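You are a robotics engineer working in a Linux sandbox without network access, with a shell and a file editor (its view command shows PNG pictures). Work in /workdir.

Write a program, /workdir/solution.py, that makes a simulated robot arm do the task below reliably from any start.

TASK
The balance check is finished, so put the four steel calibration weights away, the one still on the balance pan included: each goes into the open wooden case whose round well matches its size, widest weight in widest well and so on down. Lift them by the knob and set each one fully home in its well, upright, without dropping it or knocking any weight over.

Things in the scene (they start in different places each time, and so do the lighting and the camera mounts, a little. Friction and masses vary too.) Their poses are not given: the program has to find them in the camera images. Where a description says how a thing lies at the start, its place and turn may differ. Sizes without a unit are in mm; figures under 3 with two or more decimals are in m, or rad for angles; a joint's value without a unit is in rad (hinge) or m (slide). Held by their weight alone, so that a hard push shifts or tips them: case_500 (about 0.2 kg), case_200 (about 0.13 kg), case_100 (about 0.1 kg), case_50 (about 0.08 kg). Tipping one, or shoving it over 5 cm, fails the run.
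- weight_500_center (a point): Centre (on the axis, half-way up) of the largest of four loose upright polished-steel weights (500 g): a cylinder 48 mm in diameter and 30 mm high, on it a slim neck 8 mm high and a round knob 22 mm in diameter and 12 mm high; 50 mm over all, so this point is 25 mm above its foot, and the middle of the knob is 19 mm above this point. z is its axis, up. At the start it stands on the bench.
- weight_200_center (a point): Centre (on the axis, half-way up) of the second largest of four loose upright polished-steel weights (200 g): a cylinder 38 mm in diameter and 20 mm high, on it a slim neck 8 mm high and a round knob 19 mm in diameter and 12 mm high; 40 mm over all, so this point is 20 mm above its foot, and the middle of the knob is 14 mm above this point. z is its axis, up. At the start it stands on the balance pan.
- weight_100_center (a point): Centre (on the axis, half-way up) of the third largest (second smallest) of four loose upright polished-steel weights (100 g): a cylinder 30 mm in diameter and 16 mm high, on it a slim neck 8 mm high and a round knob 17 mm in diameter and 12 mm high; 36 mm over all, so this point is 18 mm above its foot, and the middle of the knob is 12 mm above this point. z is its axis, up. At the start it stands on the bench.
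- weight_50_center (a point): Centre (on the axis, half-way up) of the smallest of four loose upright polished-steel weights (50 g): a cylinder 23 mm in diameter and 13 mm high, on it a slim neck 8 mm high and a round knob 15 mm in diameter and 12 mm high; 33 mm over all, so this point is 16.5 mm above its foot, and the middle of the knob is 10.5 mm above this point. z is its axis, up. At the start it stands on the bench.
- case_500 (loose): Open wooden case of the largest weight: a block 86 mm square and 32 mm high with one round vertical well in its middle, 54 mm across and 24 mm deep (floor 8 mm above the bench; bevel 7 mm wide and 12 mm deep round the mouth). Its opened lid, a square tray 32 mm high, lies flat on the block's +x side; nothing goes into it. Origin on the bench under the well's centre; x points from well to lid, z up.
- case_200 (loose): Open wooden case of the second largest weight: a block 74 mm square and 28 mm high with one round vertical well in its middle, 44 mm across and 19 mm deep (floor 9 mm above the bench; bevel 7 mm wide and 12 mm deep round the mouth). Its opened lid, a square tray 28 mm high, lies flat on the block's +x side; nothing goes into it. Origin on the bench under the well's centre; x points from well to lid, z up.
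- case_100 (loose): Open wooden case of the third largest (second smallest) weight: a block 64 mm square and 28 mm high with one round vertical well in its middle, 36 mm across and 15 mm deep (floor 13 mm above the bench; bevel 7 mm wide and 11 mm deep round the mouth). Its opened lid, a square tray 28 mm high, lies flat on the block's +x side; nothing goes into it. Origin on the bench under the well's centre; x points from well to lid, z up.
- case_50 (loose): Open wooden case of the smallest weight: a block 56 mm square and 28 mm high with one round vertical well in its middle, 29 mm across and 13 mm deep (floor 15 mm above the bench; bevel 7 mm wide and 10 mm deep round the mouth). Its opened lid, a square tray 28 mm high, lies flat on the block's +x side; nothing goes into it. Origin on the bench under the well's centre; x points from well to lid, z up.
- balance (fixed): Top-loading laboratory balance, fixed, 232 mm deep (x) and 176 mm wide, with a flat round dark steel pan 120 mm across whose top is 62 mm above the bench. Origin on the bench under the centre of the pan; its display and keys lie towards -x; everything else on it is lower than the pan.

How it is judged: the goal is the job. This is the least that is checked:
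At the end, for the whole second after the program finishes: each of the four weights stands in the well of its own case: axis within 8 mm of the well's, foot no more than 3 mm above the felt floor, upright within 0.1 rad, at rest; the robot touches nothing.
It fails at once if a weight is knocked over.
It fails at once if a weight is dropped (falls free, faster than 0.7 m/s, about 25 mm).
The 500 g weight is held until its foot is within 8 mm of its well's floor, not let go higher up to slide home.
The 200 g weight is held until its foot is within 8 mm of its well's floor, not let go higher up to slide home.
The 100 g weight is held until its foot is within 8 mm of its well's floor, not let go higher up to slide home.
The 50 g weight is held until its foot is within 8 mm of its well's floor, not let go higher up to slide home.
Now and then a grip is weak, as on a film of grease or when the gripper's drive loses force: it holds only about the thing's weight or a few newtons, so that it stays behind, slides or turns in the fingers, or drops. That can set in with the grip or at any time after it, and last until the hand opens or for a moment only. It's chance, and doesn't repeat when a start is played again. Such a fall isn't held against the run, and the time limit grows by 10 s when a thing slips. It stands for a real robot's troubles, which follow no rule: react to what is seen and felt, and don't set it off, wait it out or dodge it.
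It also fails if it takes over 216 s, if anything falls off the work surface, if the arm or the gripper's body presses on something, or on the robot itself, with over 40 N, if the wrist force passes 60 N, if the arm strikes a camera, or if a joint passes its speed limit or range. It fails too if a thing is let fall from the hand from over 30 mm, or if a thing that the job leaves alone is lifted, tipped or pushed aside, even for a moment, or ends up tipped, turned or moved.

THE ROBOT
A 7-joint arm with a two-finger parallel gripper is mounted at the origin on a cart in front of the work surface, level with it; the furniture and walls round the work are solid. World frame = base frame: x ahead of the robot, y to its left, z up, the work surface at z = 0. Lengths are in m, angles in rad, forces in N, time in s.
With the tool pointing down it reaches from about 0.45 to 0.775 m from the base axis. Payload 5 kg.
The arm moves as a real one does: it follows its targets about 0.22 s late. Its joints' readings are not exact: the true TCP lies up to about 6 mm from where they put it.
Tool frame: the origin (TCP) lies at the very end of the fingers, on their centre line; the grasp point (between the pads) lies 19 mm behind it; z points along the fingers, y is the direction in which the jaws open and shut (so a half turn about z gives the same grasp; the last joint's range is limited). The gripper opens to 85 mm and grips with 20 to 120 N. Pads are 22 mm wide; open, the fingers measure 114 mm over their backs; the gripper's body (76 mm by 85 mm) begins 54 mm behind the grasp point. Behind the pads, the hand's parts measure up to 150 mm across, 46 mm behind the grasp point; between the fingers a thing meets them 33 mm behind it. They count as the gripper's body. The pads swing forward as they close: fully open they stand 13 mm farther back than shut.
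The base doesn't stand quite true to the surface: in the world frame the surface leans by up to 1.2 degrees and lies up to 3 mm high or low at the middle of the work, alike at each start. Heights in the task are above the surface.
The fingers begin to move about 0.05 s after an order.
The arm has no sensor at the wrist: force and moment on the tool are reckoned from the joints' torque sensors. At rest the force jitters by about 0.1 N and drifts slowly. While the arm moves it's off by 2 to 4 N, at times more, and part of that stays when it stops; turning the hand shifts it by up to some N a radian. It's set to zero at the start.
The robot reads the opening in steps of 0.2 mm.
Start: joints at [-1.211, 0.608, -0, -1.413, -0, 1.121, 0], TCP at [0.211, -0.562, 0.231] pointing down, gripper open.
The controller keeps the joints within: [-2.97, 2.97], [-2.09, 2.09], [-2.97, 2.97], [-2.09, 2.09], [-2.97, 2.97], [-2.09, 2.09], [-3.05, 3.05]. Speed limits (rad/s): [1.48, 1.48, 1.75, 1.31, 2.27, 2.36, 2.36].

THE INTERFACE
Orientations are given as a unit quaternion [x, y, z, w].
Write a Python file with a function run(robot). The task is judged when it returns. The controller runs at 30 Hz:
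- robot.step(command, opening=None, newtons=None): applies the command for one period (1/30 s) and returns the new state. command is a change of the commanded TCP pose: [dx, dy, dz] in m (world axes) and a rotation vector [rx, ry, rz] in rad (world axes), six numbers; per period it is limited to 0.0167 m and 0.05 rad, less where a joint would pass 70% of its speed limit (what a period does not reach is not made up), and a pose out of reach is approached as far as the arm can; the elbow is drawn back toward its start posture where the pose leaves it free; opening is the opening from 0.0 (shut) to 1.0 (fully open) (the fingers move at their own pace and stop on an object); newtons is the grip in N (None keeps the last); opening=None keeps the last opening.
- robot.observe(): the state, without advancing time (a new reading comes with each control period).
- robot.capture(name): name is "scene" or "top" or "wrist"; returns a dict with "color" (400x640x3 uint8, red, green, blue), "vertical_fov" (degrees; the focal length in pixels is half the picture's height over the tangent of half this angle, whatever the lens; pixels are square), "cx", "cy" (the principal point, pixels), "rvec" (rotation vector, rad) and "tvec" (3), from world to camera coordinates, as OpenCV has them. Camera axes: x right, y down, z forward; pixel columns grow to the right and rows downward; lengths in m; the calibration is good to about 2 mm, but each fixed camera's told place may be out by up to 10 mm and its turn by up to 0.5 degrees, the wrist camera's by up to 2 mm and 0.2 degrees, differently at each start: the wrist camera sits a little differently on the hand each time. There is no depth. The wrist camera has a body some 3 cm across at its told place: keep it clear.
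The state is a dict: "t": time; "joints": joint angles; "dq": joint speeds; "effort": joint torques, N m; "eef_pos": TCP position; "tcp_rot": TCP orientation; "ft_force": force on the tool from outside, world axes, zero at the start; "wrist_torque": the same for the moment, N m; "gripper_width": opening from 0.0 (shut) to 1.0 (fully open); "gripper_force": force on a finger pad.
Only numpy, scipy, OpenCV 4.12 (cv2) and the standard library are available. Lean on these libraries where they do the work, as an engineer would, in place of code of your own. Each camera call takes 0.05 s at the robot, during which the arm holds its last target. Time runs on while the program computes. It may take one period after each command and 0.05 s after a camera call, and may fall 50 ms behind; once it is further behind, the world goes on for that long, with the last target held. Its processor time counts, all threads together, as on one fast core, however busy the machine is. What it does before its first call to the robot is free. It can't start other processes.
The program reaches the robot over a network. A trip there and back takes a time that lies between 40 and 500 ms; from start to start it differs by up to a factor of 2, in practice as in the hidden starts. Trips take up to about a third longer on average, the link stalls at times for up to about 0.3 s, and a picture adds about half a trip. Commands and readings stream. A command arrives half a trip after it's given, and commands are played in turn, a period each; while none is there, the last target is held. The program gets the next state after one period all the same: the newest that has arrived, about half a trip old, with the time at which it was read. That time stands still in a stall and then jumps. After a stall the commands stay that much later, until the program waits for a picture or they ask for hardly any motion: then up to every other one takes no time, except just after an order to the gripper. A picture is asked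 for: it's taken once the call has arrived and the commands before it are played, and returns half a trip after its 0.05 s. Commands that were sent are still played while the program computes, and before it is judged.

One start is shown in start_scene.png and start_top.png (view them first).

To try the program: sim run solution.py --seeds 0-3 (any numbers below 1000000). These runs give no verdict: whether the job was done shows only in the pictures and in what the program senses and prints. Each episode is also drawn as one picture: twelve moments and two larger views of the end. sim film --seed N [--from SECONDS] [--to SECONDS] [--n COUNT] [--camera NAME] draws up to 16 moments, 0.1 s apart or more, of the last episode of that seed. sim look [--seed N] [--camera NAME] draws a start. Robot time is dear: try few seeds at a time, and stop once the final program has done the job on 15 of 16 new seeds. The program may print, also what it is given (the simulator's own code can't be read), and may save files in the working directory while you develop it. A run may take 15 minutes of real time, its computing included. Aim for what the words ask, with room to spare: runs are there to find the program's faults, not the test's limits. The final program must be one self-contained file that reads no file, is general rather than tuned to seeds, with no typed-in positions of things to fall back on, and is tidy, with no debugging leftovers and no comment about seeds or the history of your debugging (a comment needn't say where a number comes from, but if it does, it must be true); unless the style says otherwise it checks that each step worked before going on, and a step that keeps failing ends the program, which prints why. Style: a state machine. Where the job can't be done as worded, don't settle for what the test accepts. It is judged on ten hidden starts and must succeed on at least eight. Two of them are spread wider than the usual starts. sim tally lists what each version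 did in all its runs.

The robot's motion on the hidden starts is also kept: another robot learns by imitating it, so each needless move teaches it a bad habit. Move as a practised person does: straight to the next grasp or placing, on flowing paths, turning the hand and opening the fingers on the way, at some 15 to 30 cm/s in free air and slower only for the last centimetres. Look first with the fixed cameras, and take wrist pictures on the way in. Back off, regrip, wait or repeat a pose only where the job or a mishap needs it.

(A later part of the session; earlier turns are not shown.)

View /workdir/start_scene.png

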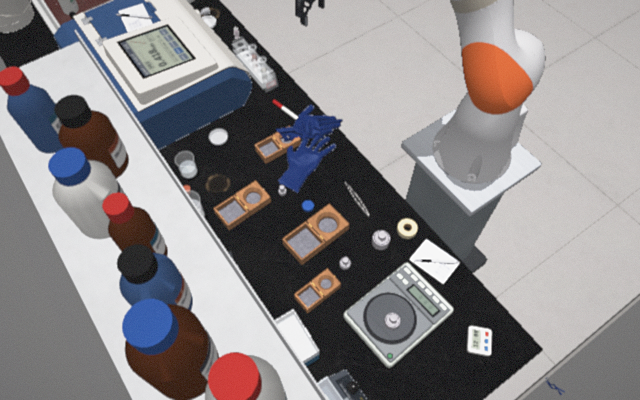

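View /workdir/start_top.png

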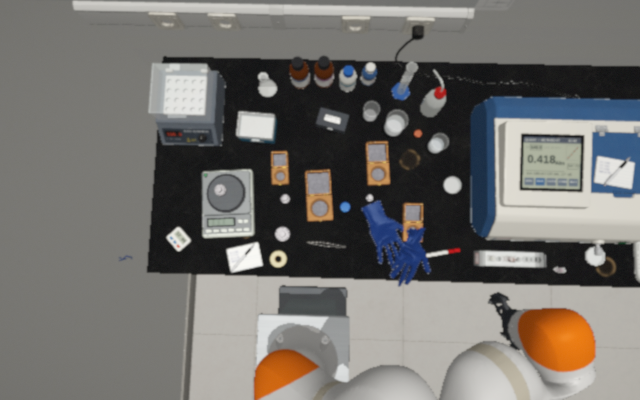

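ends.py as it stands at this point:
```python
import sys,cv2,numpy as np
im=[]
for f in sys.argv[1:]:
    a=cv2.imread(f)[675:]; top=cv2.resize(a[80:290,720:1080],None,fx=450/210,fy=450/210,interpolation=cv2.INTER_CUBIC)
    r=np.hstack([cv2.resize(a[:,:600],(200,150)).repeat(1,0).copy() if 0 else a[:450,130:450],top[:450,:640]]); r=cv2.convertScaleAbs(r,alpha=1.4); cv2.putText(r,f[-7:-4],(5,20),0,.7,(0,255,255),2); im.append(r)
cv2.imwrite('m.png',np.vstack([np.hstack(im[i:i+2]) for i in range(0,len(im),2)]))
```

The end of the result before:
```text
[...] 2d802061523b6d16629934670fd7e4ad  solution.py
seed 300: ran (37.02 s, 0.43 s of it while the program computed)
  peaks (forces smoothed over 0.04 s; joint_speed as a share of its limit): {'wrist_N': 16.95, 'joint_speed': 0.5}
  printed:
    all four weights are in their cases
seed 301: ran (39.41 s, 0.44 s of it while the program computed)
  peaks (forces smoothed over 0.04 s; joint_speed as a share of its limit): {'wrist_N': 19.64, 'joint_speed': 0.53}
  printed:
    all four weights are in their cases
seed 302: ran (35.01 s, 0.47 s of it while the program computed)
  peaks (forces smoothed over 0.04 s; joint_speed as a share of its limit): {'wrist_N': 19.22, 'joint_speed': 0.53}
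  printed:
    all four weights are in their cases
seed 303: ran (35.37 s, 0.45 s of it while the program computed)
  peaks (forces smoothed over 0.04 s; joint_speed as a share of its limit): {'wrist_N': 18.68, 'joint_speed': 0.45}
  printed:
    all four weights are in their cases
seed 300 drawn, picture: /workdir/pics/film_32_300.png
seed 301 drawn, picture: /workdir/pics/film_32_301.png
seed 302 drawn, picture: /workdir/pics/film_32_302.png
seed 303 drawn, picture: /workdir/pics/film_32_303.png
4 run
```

```bash
cd /workdir; sim run solution.py --seeds 304-307; sed -i 's/a\[80:290,720:1080\],None,fx=450\/210,fy=450\/210/a[90:300,770:1070],None,fx=450\/210,fy=450\/210/' ends.py; python3 ends.py $(ls pics/film_*_30[0-7].png)
```

View /workdir/m.png

```text
seed 304: ran (37.86 s, 0.5 s of it while the program computed)
  peaks (forces smoothed over 0.04 s; joint_speed as a share of its limit): {'wrist_N': 18.28, 'joint_speed': 0.53}
  printed:
    all four weights are in their cases
seed 305: ran (36.08 s, 0.58 s of it while the program computed)
  peaks (forces smoothed over 0.04 s; joint_speed as a share of its limit): {'wrist_N': 16.36, 'joint_speed': 0.53}
  printed:
    all four weights are in their cases
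seed 306: ran (46.74 s, 0.46 s of it while the program computed)
  peaks (forces smoothed over 0.04 s; joint_speed as a share of its limit): {'wrist_N': 17.08, 'joint_speed': 0.59}
  printed:
    50 g weight: it stayed behind
    50 g weight: it stayed behind
    all four weights are in their cases
seed 307: ran (35.97 s, 0.47 s of it while the program computed)
  peaks (forces smoothed over 0.04 s; joint_speed as a share of its limit): {'wrist_N': 18.34, 'joint_speed': 0.52}
  printed:
    all four weights are in their cases
seed 304 drawn, picture: /workdir/pics/film_36_304.png
seed 305 drawn, picture: /workdir/pics/film_36_305.png
seed 306 drawn, picture: /workdir/pics/film_36_306.png
seed 307 drawn, picture: /workdir/pics/film_36_307.png
4 run
```

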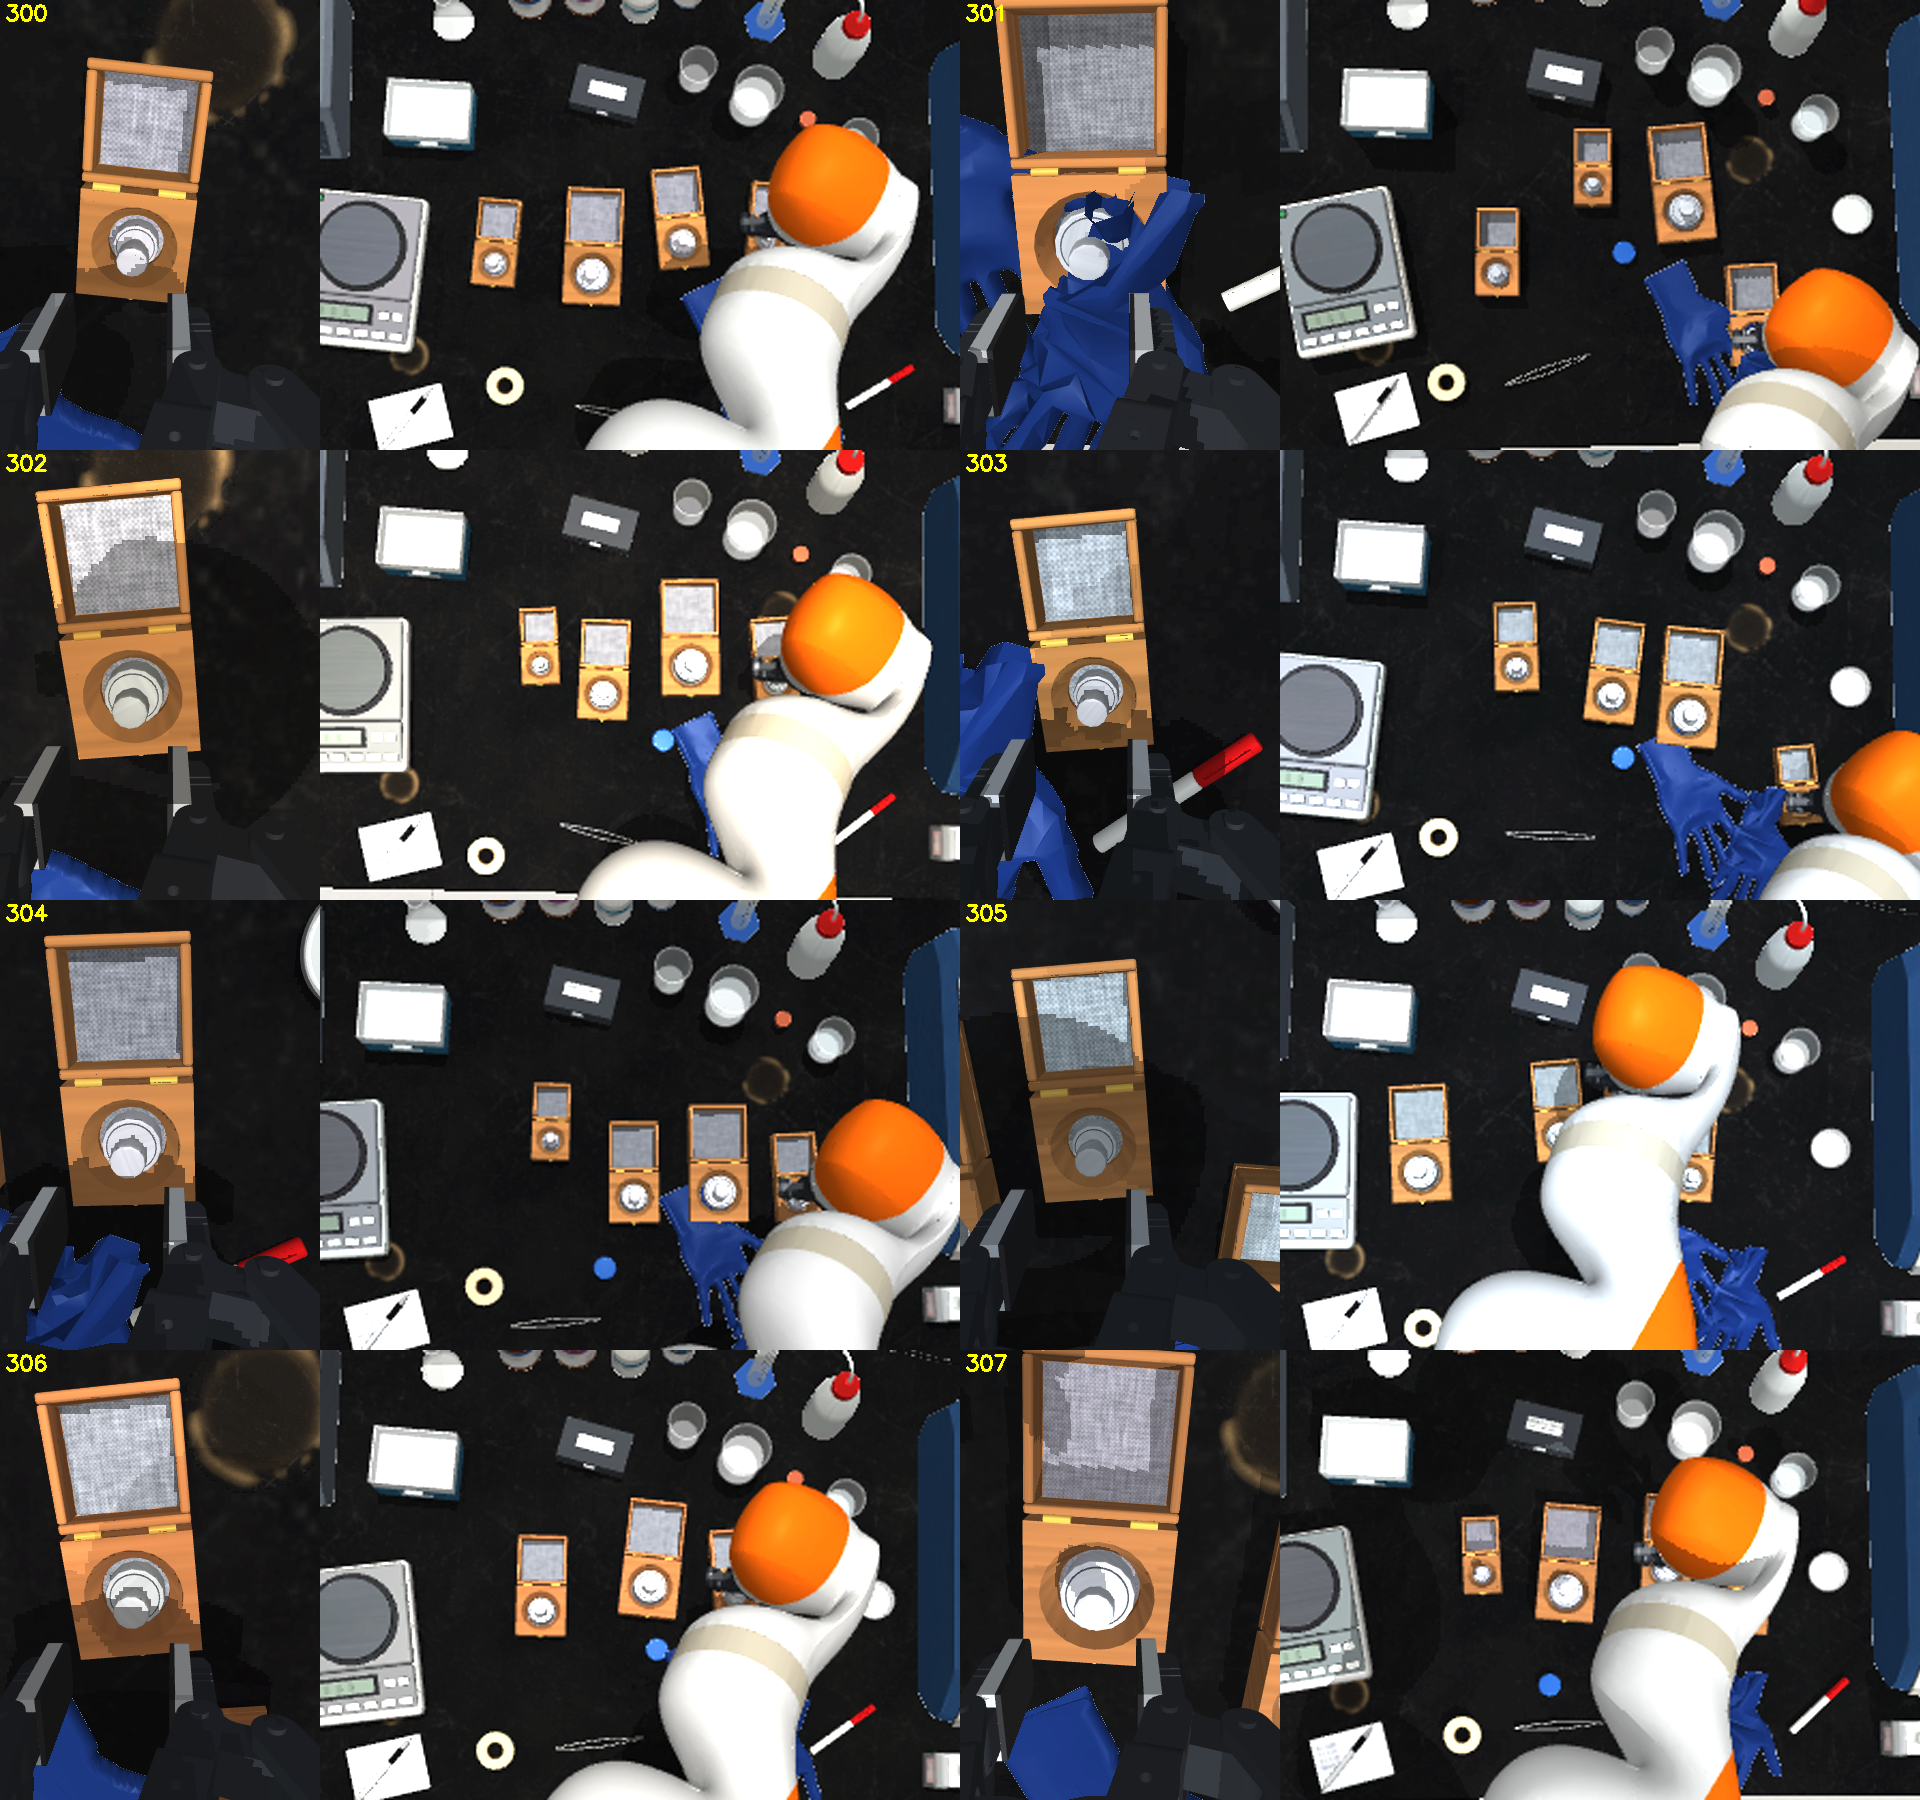

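```bash
cd /workdir; sim film --seed 306 --from 12 --to 30 --n 16 --camera wrist; sim run dev.py --seeds 306
```

```text
picture: /workdir/pics/part_2_306.png
seed 306: ran (36.92 s, 0.46 s of it while the program computed)
  peaks (forces smoothed over 0.04 s; joint_speed as a share of its limit): {'wrist_N': 17.09, 'joint_speed': 0.59}
  printed:
    data/run_1799228740962994134.pkl
    0.0 approach [500]
        fit [ 454.08 -221.59    4.2 ] d [ 1.82 -0.89  4.2 ] rot [-0.17 -0.01 -0.  ] sup 1.00 sz 0.69
        grip 20.6 F 23.6 yaw -0.00
        fit [ 615.2  -173.64   55.52] d [ 0.3  -2.05  0.28] rot [-0.16 -0.31 -0.  ] sup 0.96 sz 0.88
        fit [ 628.89 -169.05    4.55] d [ 0.46 -0.03  1.03] rot [-0.21 -0.05 -0.56] sup 1.00 sz 0.31
        seat: foot-floor -0.39  F 6.4
    9.2 approach [200]
        fit [572.1  255.77  61.88] d [-0.91  0.54 -2.97] rot [-0.1  0.1 -0. ] sup 0.96 sz 0.79
        grip 17.7 F 22.4 yaw -0.00
        fit [579.69  -3.08  51.09] d [-0.04  0.08 -0.19] rot [-0.03  0.18  0.  ] sup 0.97 sz 0.62
        fit [588.84  -7.01   2.53] d [-0.07  0.04 -0.09] rot [-0.    0.08  0.14] sup 1.00 sz 0.30
        seat: foot-floor -0.48  F 4.5
    17.4 approach [50]
        fit [444.09 127.48   0.21] d [-0.03  0.22 -0.51] rot [0.18 0.09 0.  ] sup 1.00 sz 0.83
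        grip 13.6 F 22.7 yaw -1.35
        fit [ 444.25 -345.36   53.32] d [-0.18  0.4  -0.32] rot [-0.02  0.52  0.  ] sup 1.00 sz 0.74
        fit [ 451.43 -356.72    5.55] d [-0.29  0.07  0.09] rot [-0.05  0.09 -0.07] sup 0.99 sz 0.52
        seat: foot-floor 0.17  F 5.0
    26.2 approach [100]
        fit [501.19 -79.11   2.46] d [-0.12 -0.12 -0.41] rot [-0.13  0.28 -0.  ] sup 1.00 sz 0.58
        grip 15.5 F 23.0 yaw -0.00
        fit [ 610.   -292.75   53.88] d [-0.15 -0.25  0.  ] rot [ 0.01  0.29 -0.  ] sup 0.97 sz 0.68
        fit [ 622.22 -299.29    6.05] d [-0.22  0.1   0.23] rot [-0.19  0.04  1.11] sup 1.00 sz 0.31
        seat: foot-floor -0.68  F 5.6
    33.8 finish []
    all four weights are in their cases
seed 306 drawn, picture: /workdir/pics/film_37_306.png
1 run
```

View /workdir/pics/part_2_306.png

```bash
cd /workdir; sim run solution.py --seeds 308-311; sim run solution.py --seeds 312-315;  python3 ends.py $(ls pics/film_*_30[89].png pics/film_*_31[0-5].png)
```

View /workdir/m.png

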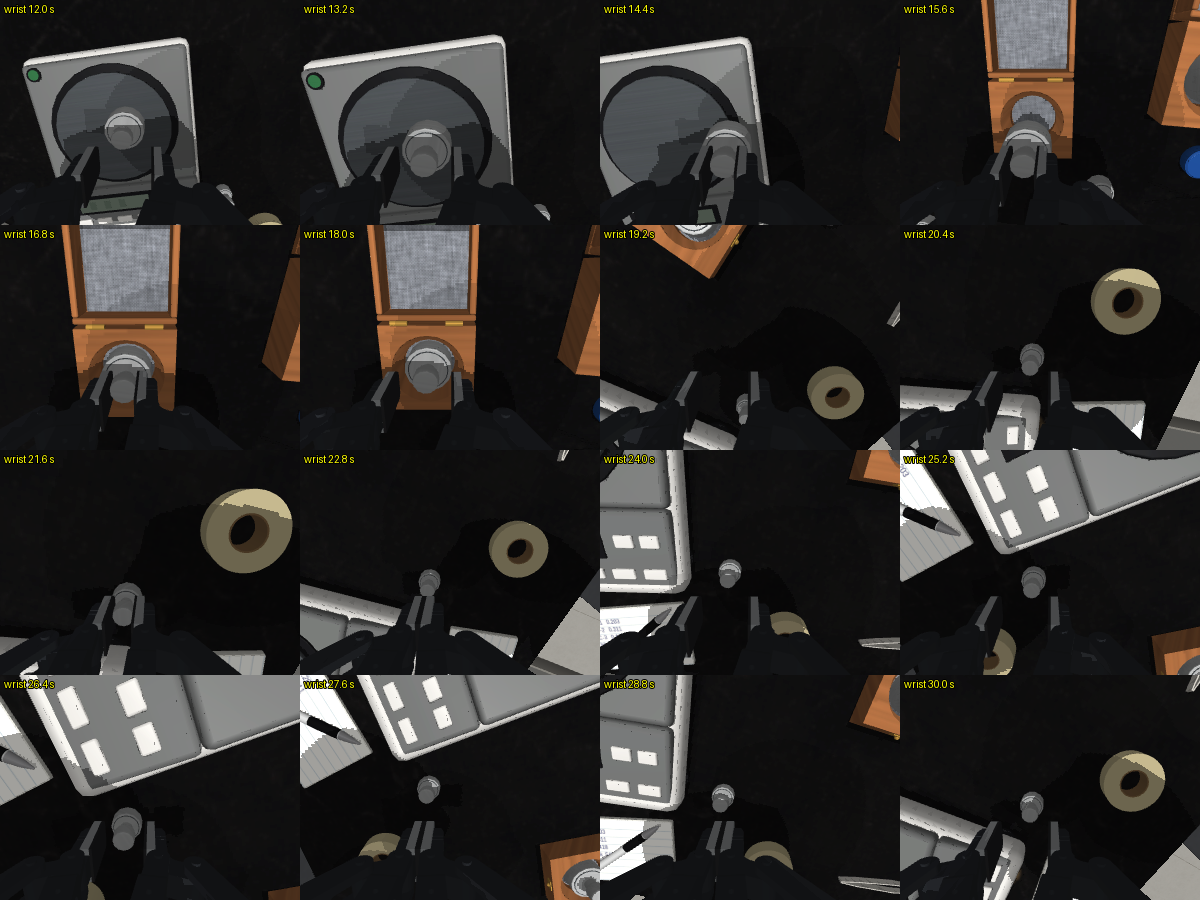

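```text
seed 308: ran (43.4 s, 0.42 s of it while the program computed)
  peaks (forces smoothed over 0.04 s; joint_speed as a share of its limit): {'wrist_N': 17.84, 'joint_speed': 0.53}
  printed:
    500 g weight: it stayed behind
    all four weights are in their cases
seed 309: ran (41.14 s, 0.61 s of it while the program computed)
  peaks (forces smoothed over 0.04 s; joint_speed as a share of its limit): {'wrist_N': 17.9, 'joint_speed': 0.49}
  printed:
    100 g weight: it stayed behind
    all four weights are in their cases
seed 310: ran (36.38 s, 0.49 s of it while the program computed)
  peaks (forces smoothed over 0.04 s; joint_speed as a share of its limit): {'wrist_N': 17.95, 'joint_speed': 0.52}
  printed:
    all four weights are in their cases
seed 311: ran (33.87 s, 0.45 s of it while the program computed)
  peaks (forces smoothed over 0.04 s; joint_speed as a share of its limit): {'wrist_N': 16.39, 'joint_speed': 0.53}
  printed:
    all four weights are in their cases
seed 308 drawn, picture: /workdir/pics/film_41_308.png
seed 309 drawn, picture: /workdir/pics/film_41_309.png
seed 310 drawn, picture: /workdir/pics/film_41_310.png
seed 311 drawn, picture: /workdir/pics/film_41_311.png
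4 run
seed 312: ran (41.32 s, 0.46 s of it while the program computed)
  peaks (forces smoothed over 0.04 s; joint_speed as a share of its limit): {'wrist_N': 20.95, 'joint_speed': 0.53}
  printed:
    all four weights are in their cases
seed 313: ran (40.7 s, 0.62 s of it while the program computed)
  peaks (forces smoothed over 0.04 s; joint_speed as a share of its limit): {'wrist_N': 18.93, 'joint_speed': 0.52}
  printed:
    500 g weight: it has shifted in the fingers
    500 g weight: it stopped short of the floor
    500 g weight: it has shifted in the fingers
    all four weights are in their cases
seed 314: ran (34.72 s, 0.48 s of it while the program computed)
  peaks (forces smoothed over 0.04 s; joint_speed as a share of its limit): {'wrist_N': 16.73, 'joint_speed': 0.47}
  printed:
    all four weights are in their cases
seed 315: ran (39.28 s, 0.49 s of it while the program computed)
  peaks (forces smoothed over 0.04 s; joint_speed as a share of its limit): {'wrist_N': 19.73, 'joint_speed': 0.5}
  printed:
    all four weights are in their cases
seed 312 drawn, picture: /workdir/pics/film_45_312.png
seed 313 drawn, picture: /workdir/pics/film_45_313.png
seed 314 drawn, picture: /workdir/pics/film_45_314.png
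seed 315 drawn, picture: /workdir/pics/film_45_315.png
4 run
```

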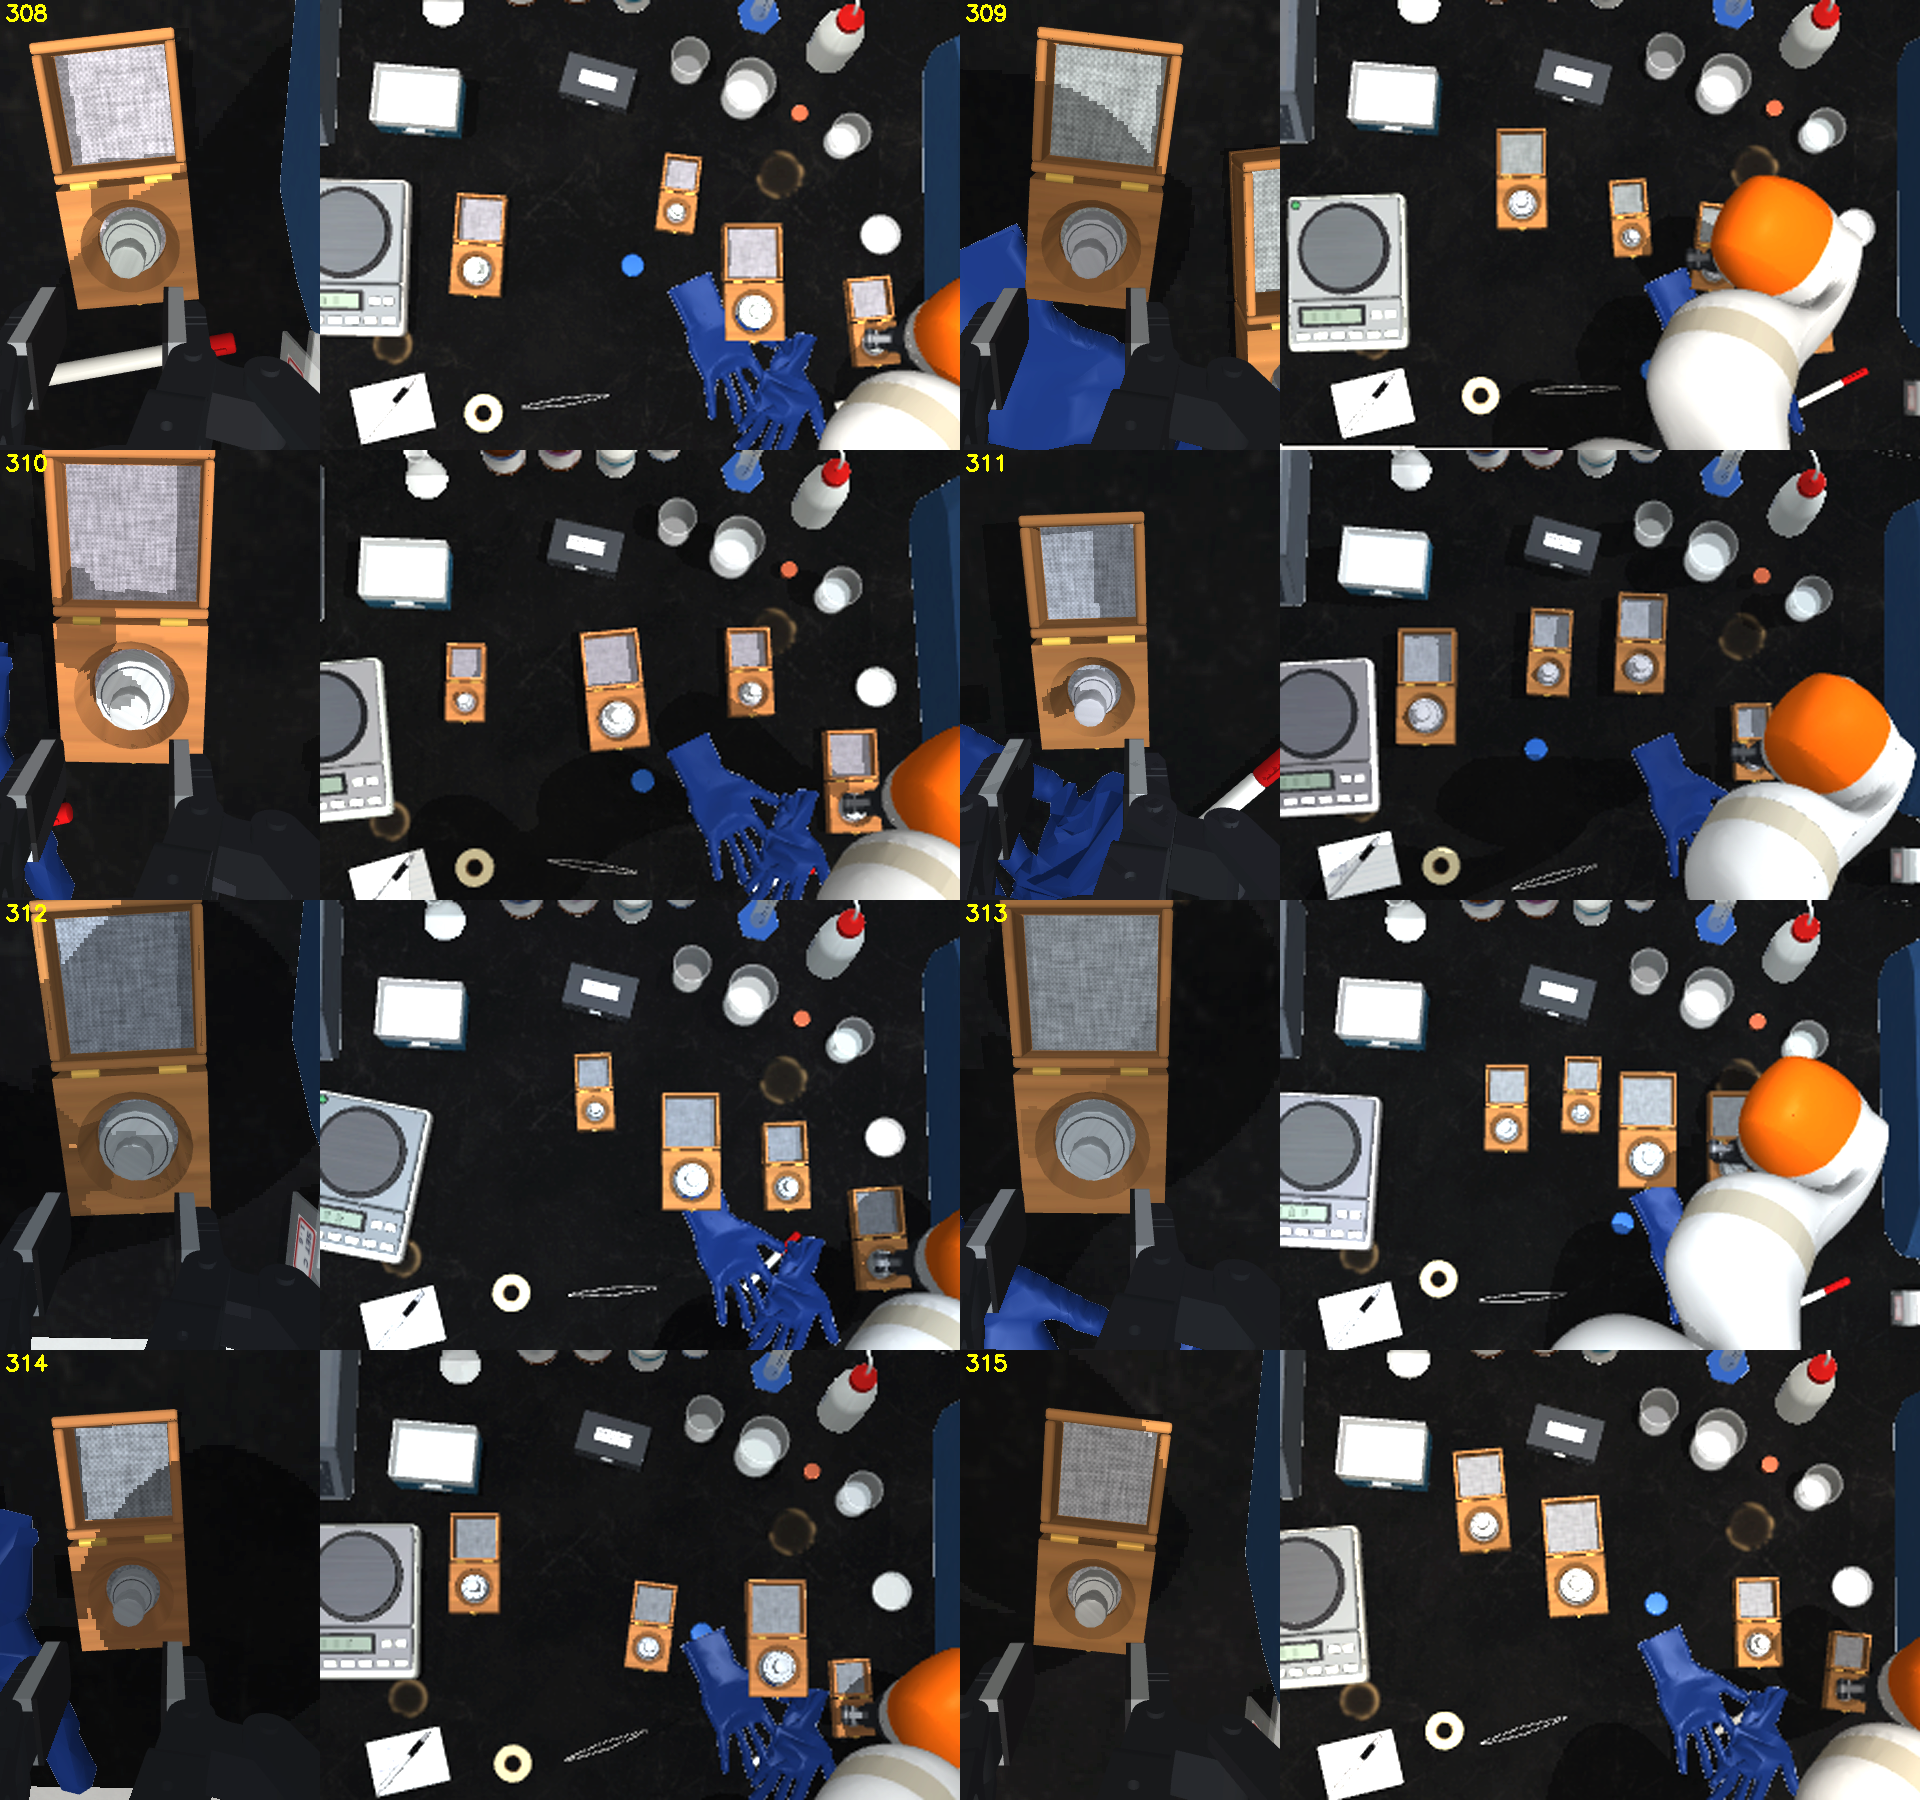

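```bash
cd /workdir; md5sum solution.py; sim tally | tail -25; grep -n "print(\|open(\|seed" solution.py; python3 - <<'E'
import ast,re
s=open('/workdir/solution.py').read();t=ast.parse(s)
N=[n.name for n in ast.walk(t) if isinstance(n,(ast.FunctionDef,ast.ClassDef))]+[n.id for n in ast.walk(t) if isinstance(n,ast.Name) and n.id.isupper()]
print('unused:',{n for n in N if len(re.findall(r'\b'+n+r'\b',s))<2})
E
```

```text
2d802061523b6d16629934670fd7e4ad  solution.py
versions 1-7: 13 runs
version 8, f2.py: 1 runs, on seeds 10; peak wrist force 19 N, highest fall 9 mm, largest shift of a thing to be left alone 0 mm
version 9, f1.py: 1 runs, on seeds 3; peak wrist force 17 N, highest fall 29 mm, largest shift of a thing to be left alone 0 mm
version 10, dev.py: 3 runs, on seeds 100-102; peak wrist force 18 N, highest fall 0 mm, largest shift of a thing to be left alone 0 mm
version 11, f1.py: 1 runs, on seeds 3; peak wrist force 17 N, highest fall 17 mm, largest shift of a thing to be left alone 0 mm
version 12, f2.py: 1 runs, on seeds 100; peak wrist force 18 N, highest fall 0 mm, largest shift of a thing to be left alone 0 mm
version 13, f2.py: 1 runs, on seeds 0; peak wrist force 18 N, highest fall 0 mm, largest shift of a thing to be left alone 0 mm
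version 14, f2.py: 1 runs, on seeds 0; peak wrist force 21 N, highest fall 0 mm, largest shift of a thing to be left alone 0 mm
version 15, dev.py: 1 runs, on seeds 102; peak wrist force 20 N, highest fall 0 mm, largest shift of a thing to be left alone 0 mm
version 16, solution.py: 4 runs, on seeds 200-203; peak wrist force 22 N, highest fall 2 mm, largest shift of a thing to be left alone 0 mm
version 17, dev.py: 1 runs, on seeds 201; peak wrist force 16 N, highest fall 0 mm, largest shift of a thing to be left alone 0 mm
version 18, solution.py as it stands: 16 runs, on seeds 300-315; peak wrist force 21 N, highest fall 0 mm, largest shift of a thing to be left alone 0 mm
version 19, dev.py: 1 runs, on seeds 306; peak wrist force 17 N, highest fall 0 mm, largest shift of a thing to be left alone 0 mm
232:    seeds = (blur(wood, 6) > 0.15) & IN_REACH
233:    if not seeds.any():
235:    left, upper, width, height = cv2.boundingRect(seeds.astype(np.uint8))
918:        print(f"{self.name} g weight: {why}")
1009:            print(f"{self.name} g weight: it has shifted in the fingers")
1246:        print("all four weights are in their cases")
1253:        print(f"stopped: {failure}")
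unused: {'__matmul__'}
```

```bash
cd /workdir && md5sum solution.py && python3 -m py_compile solution.py && wc -l solution.py
```

```text
2d802061523b6d16629934670fd7e4ad  solution.py
1253 solution.py
```

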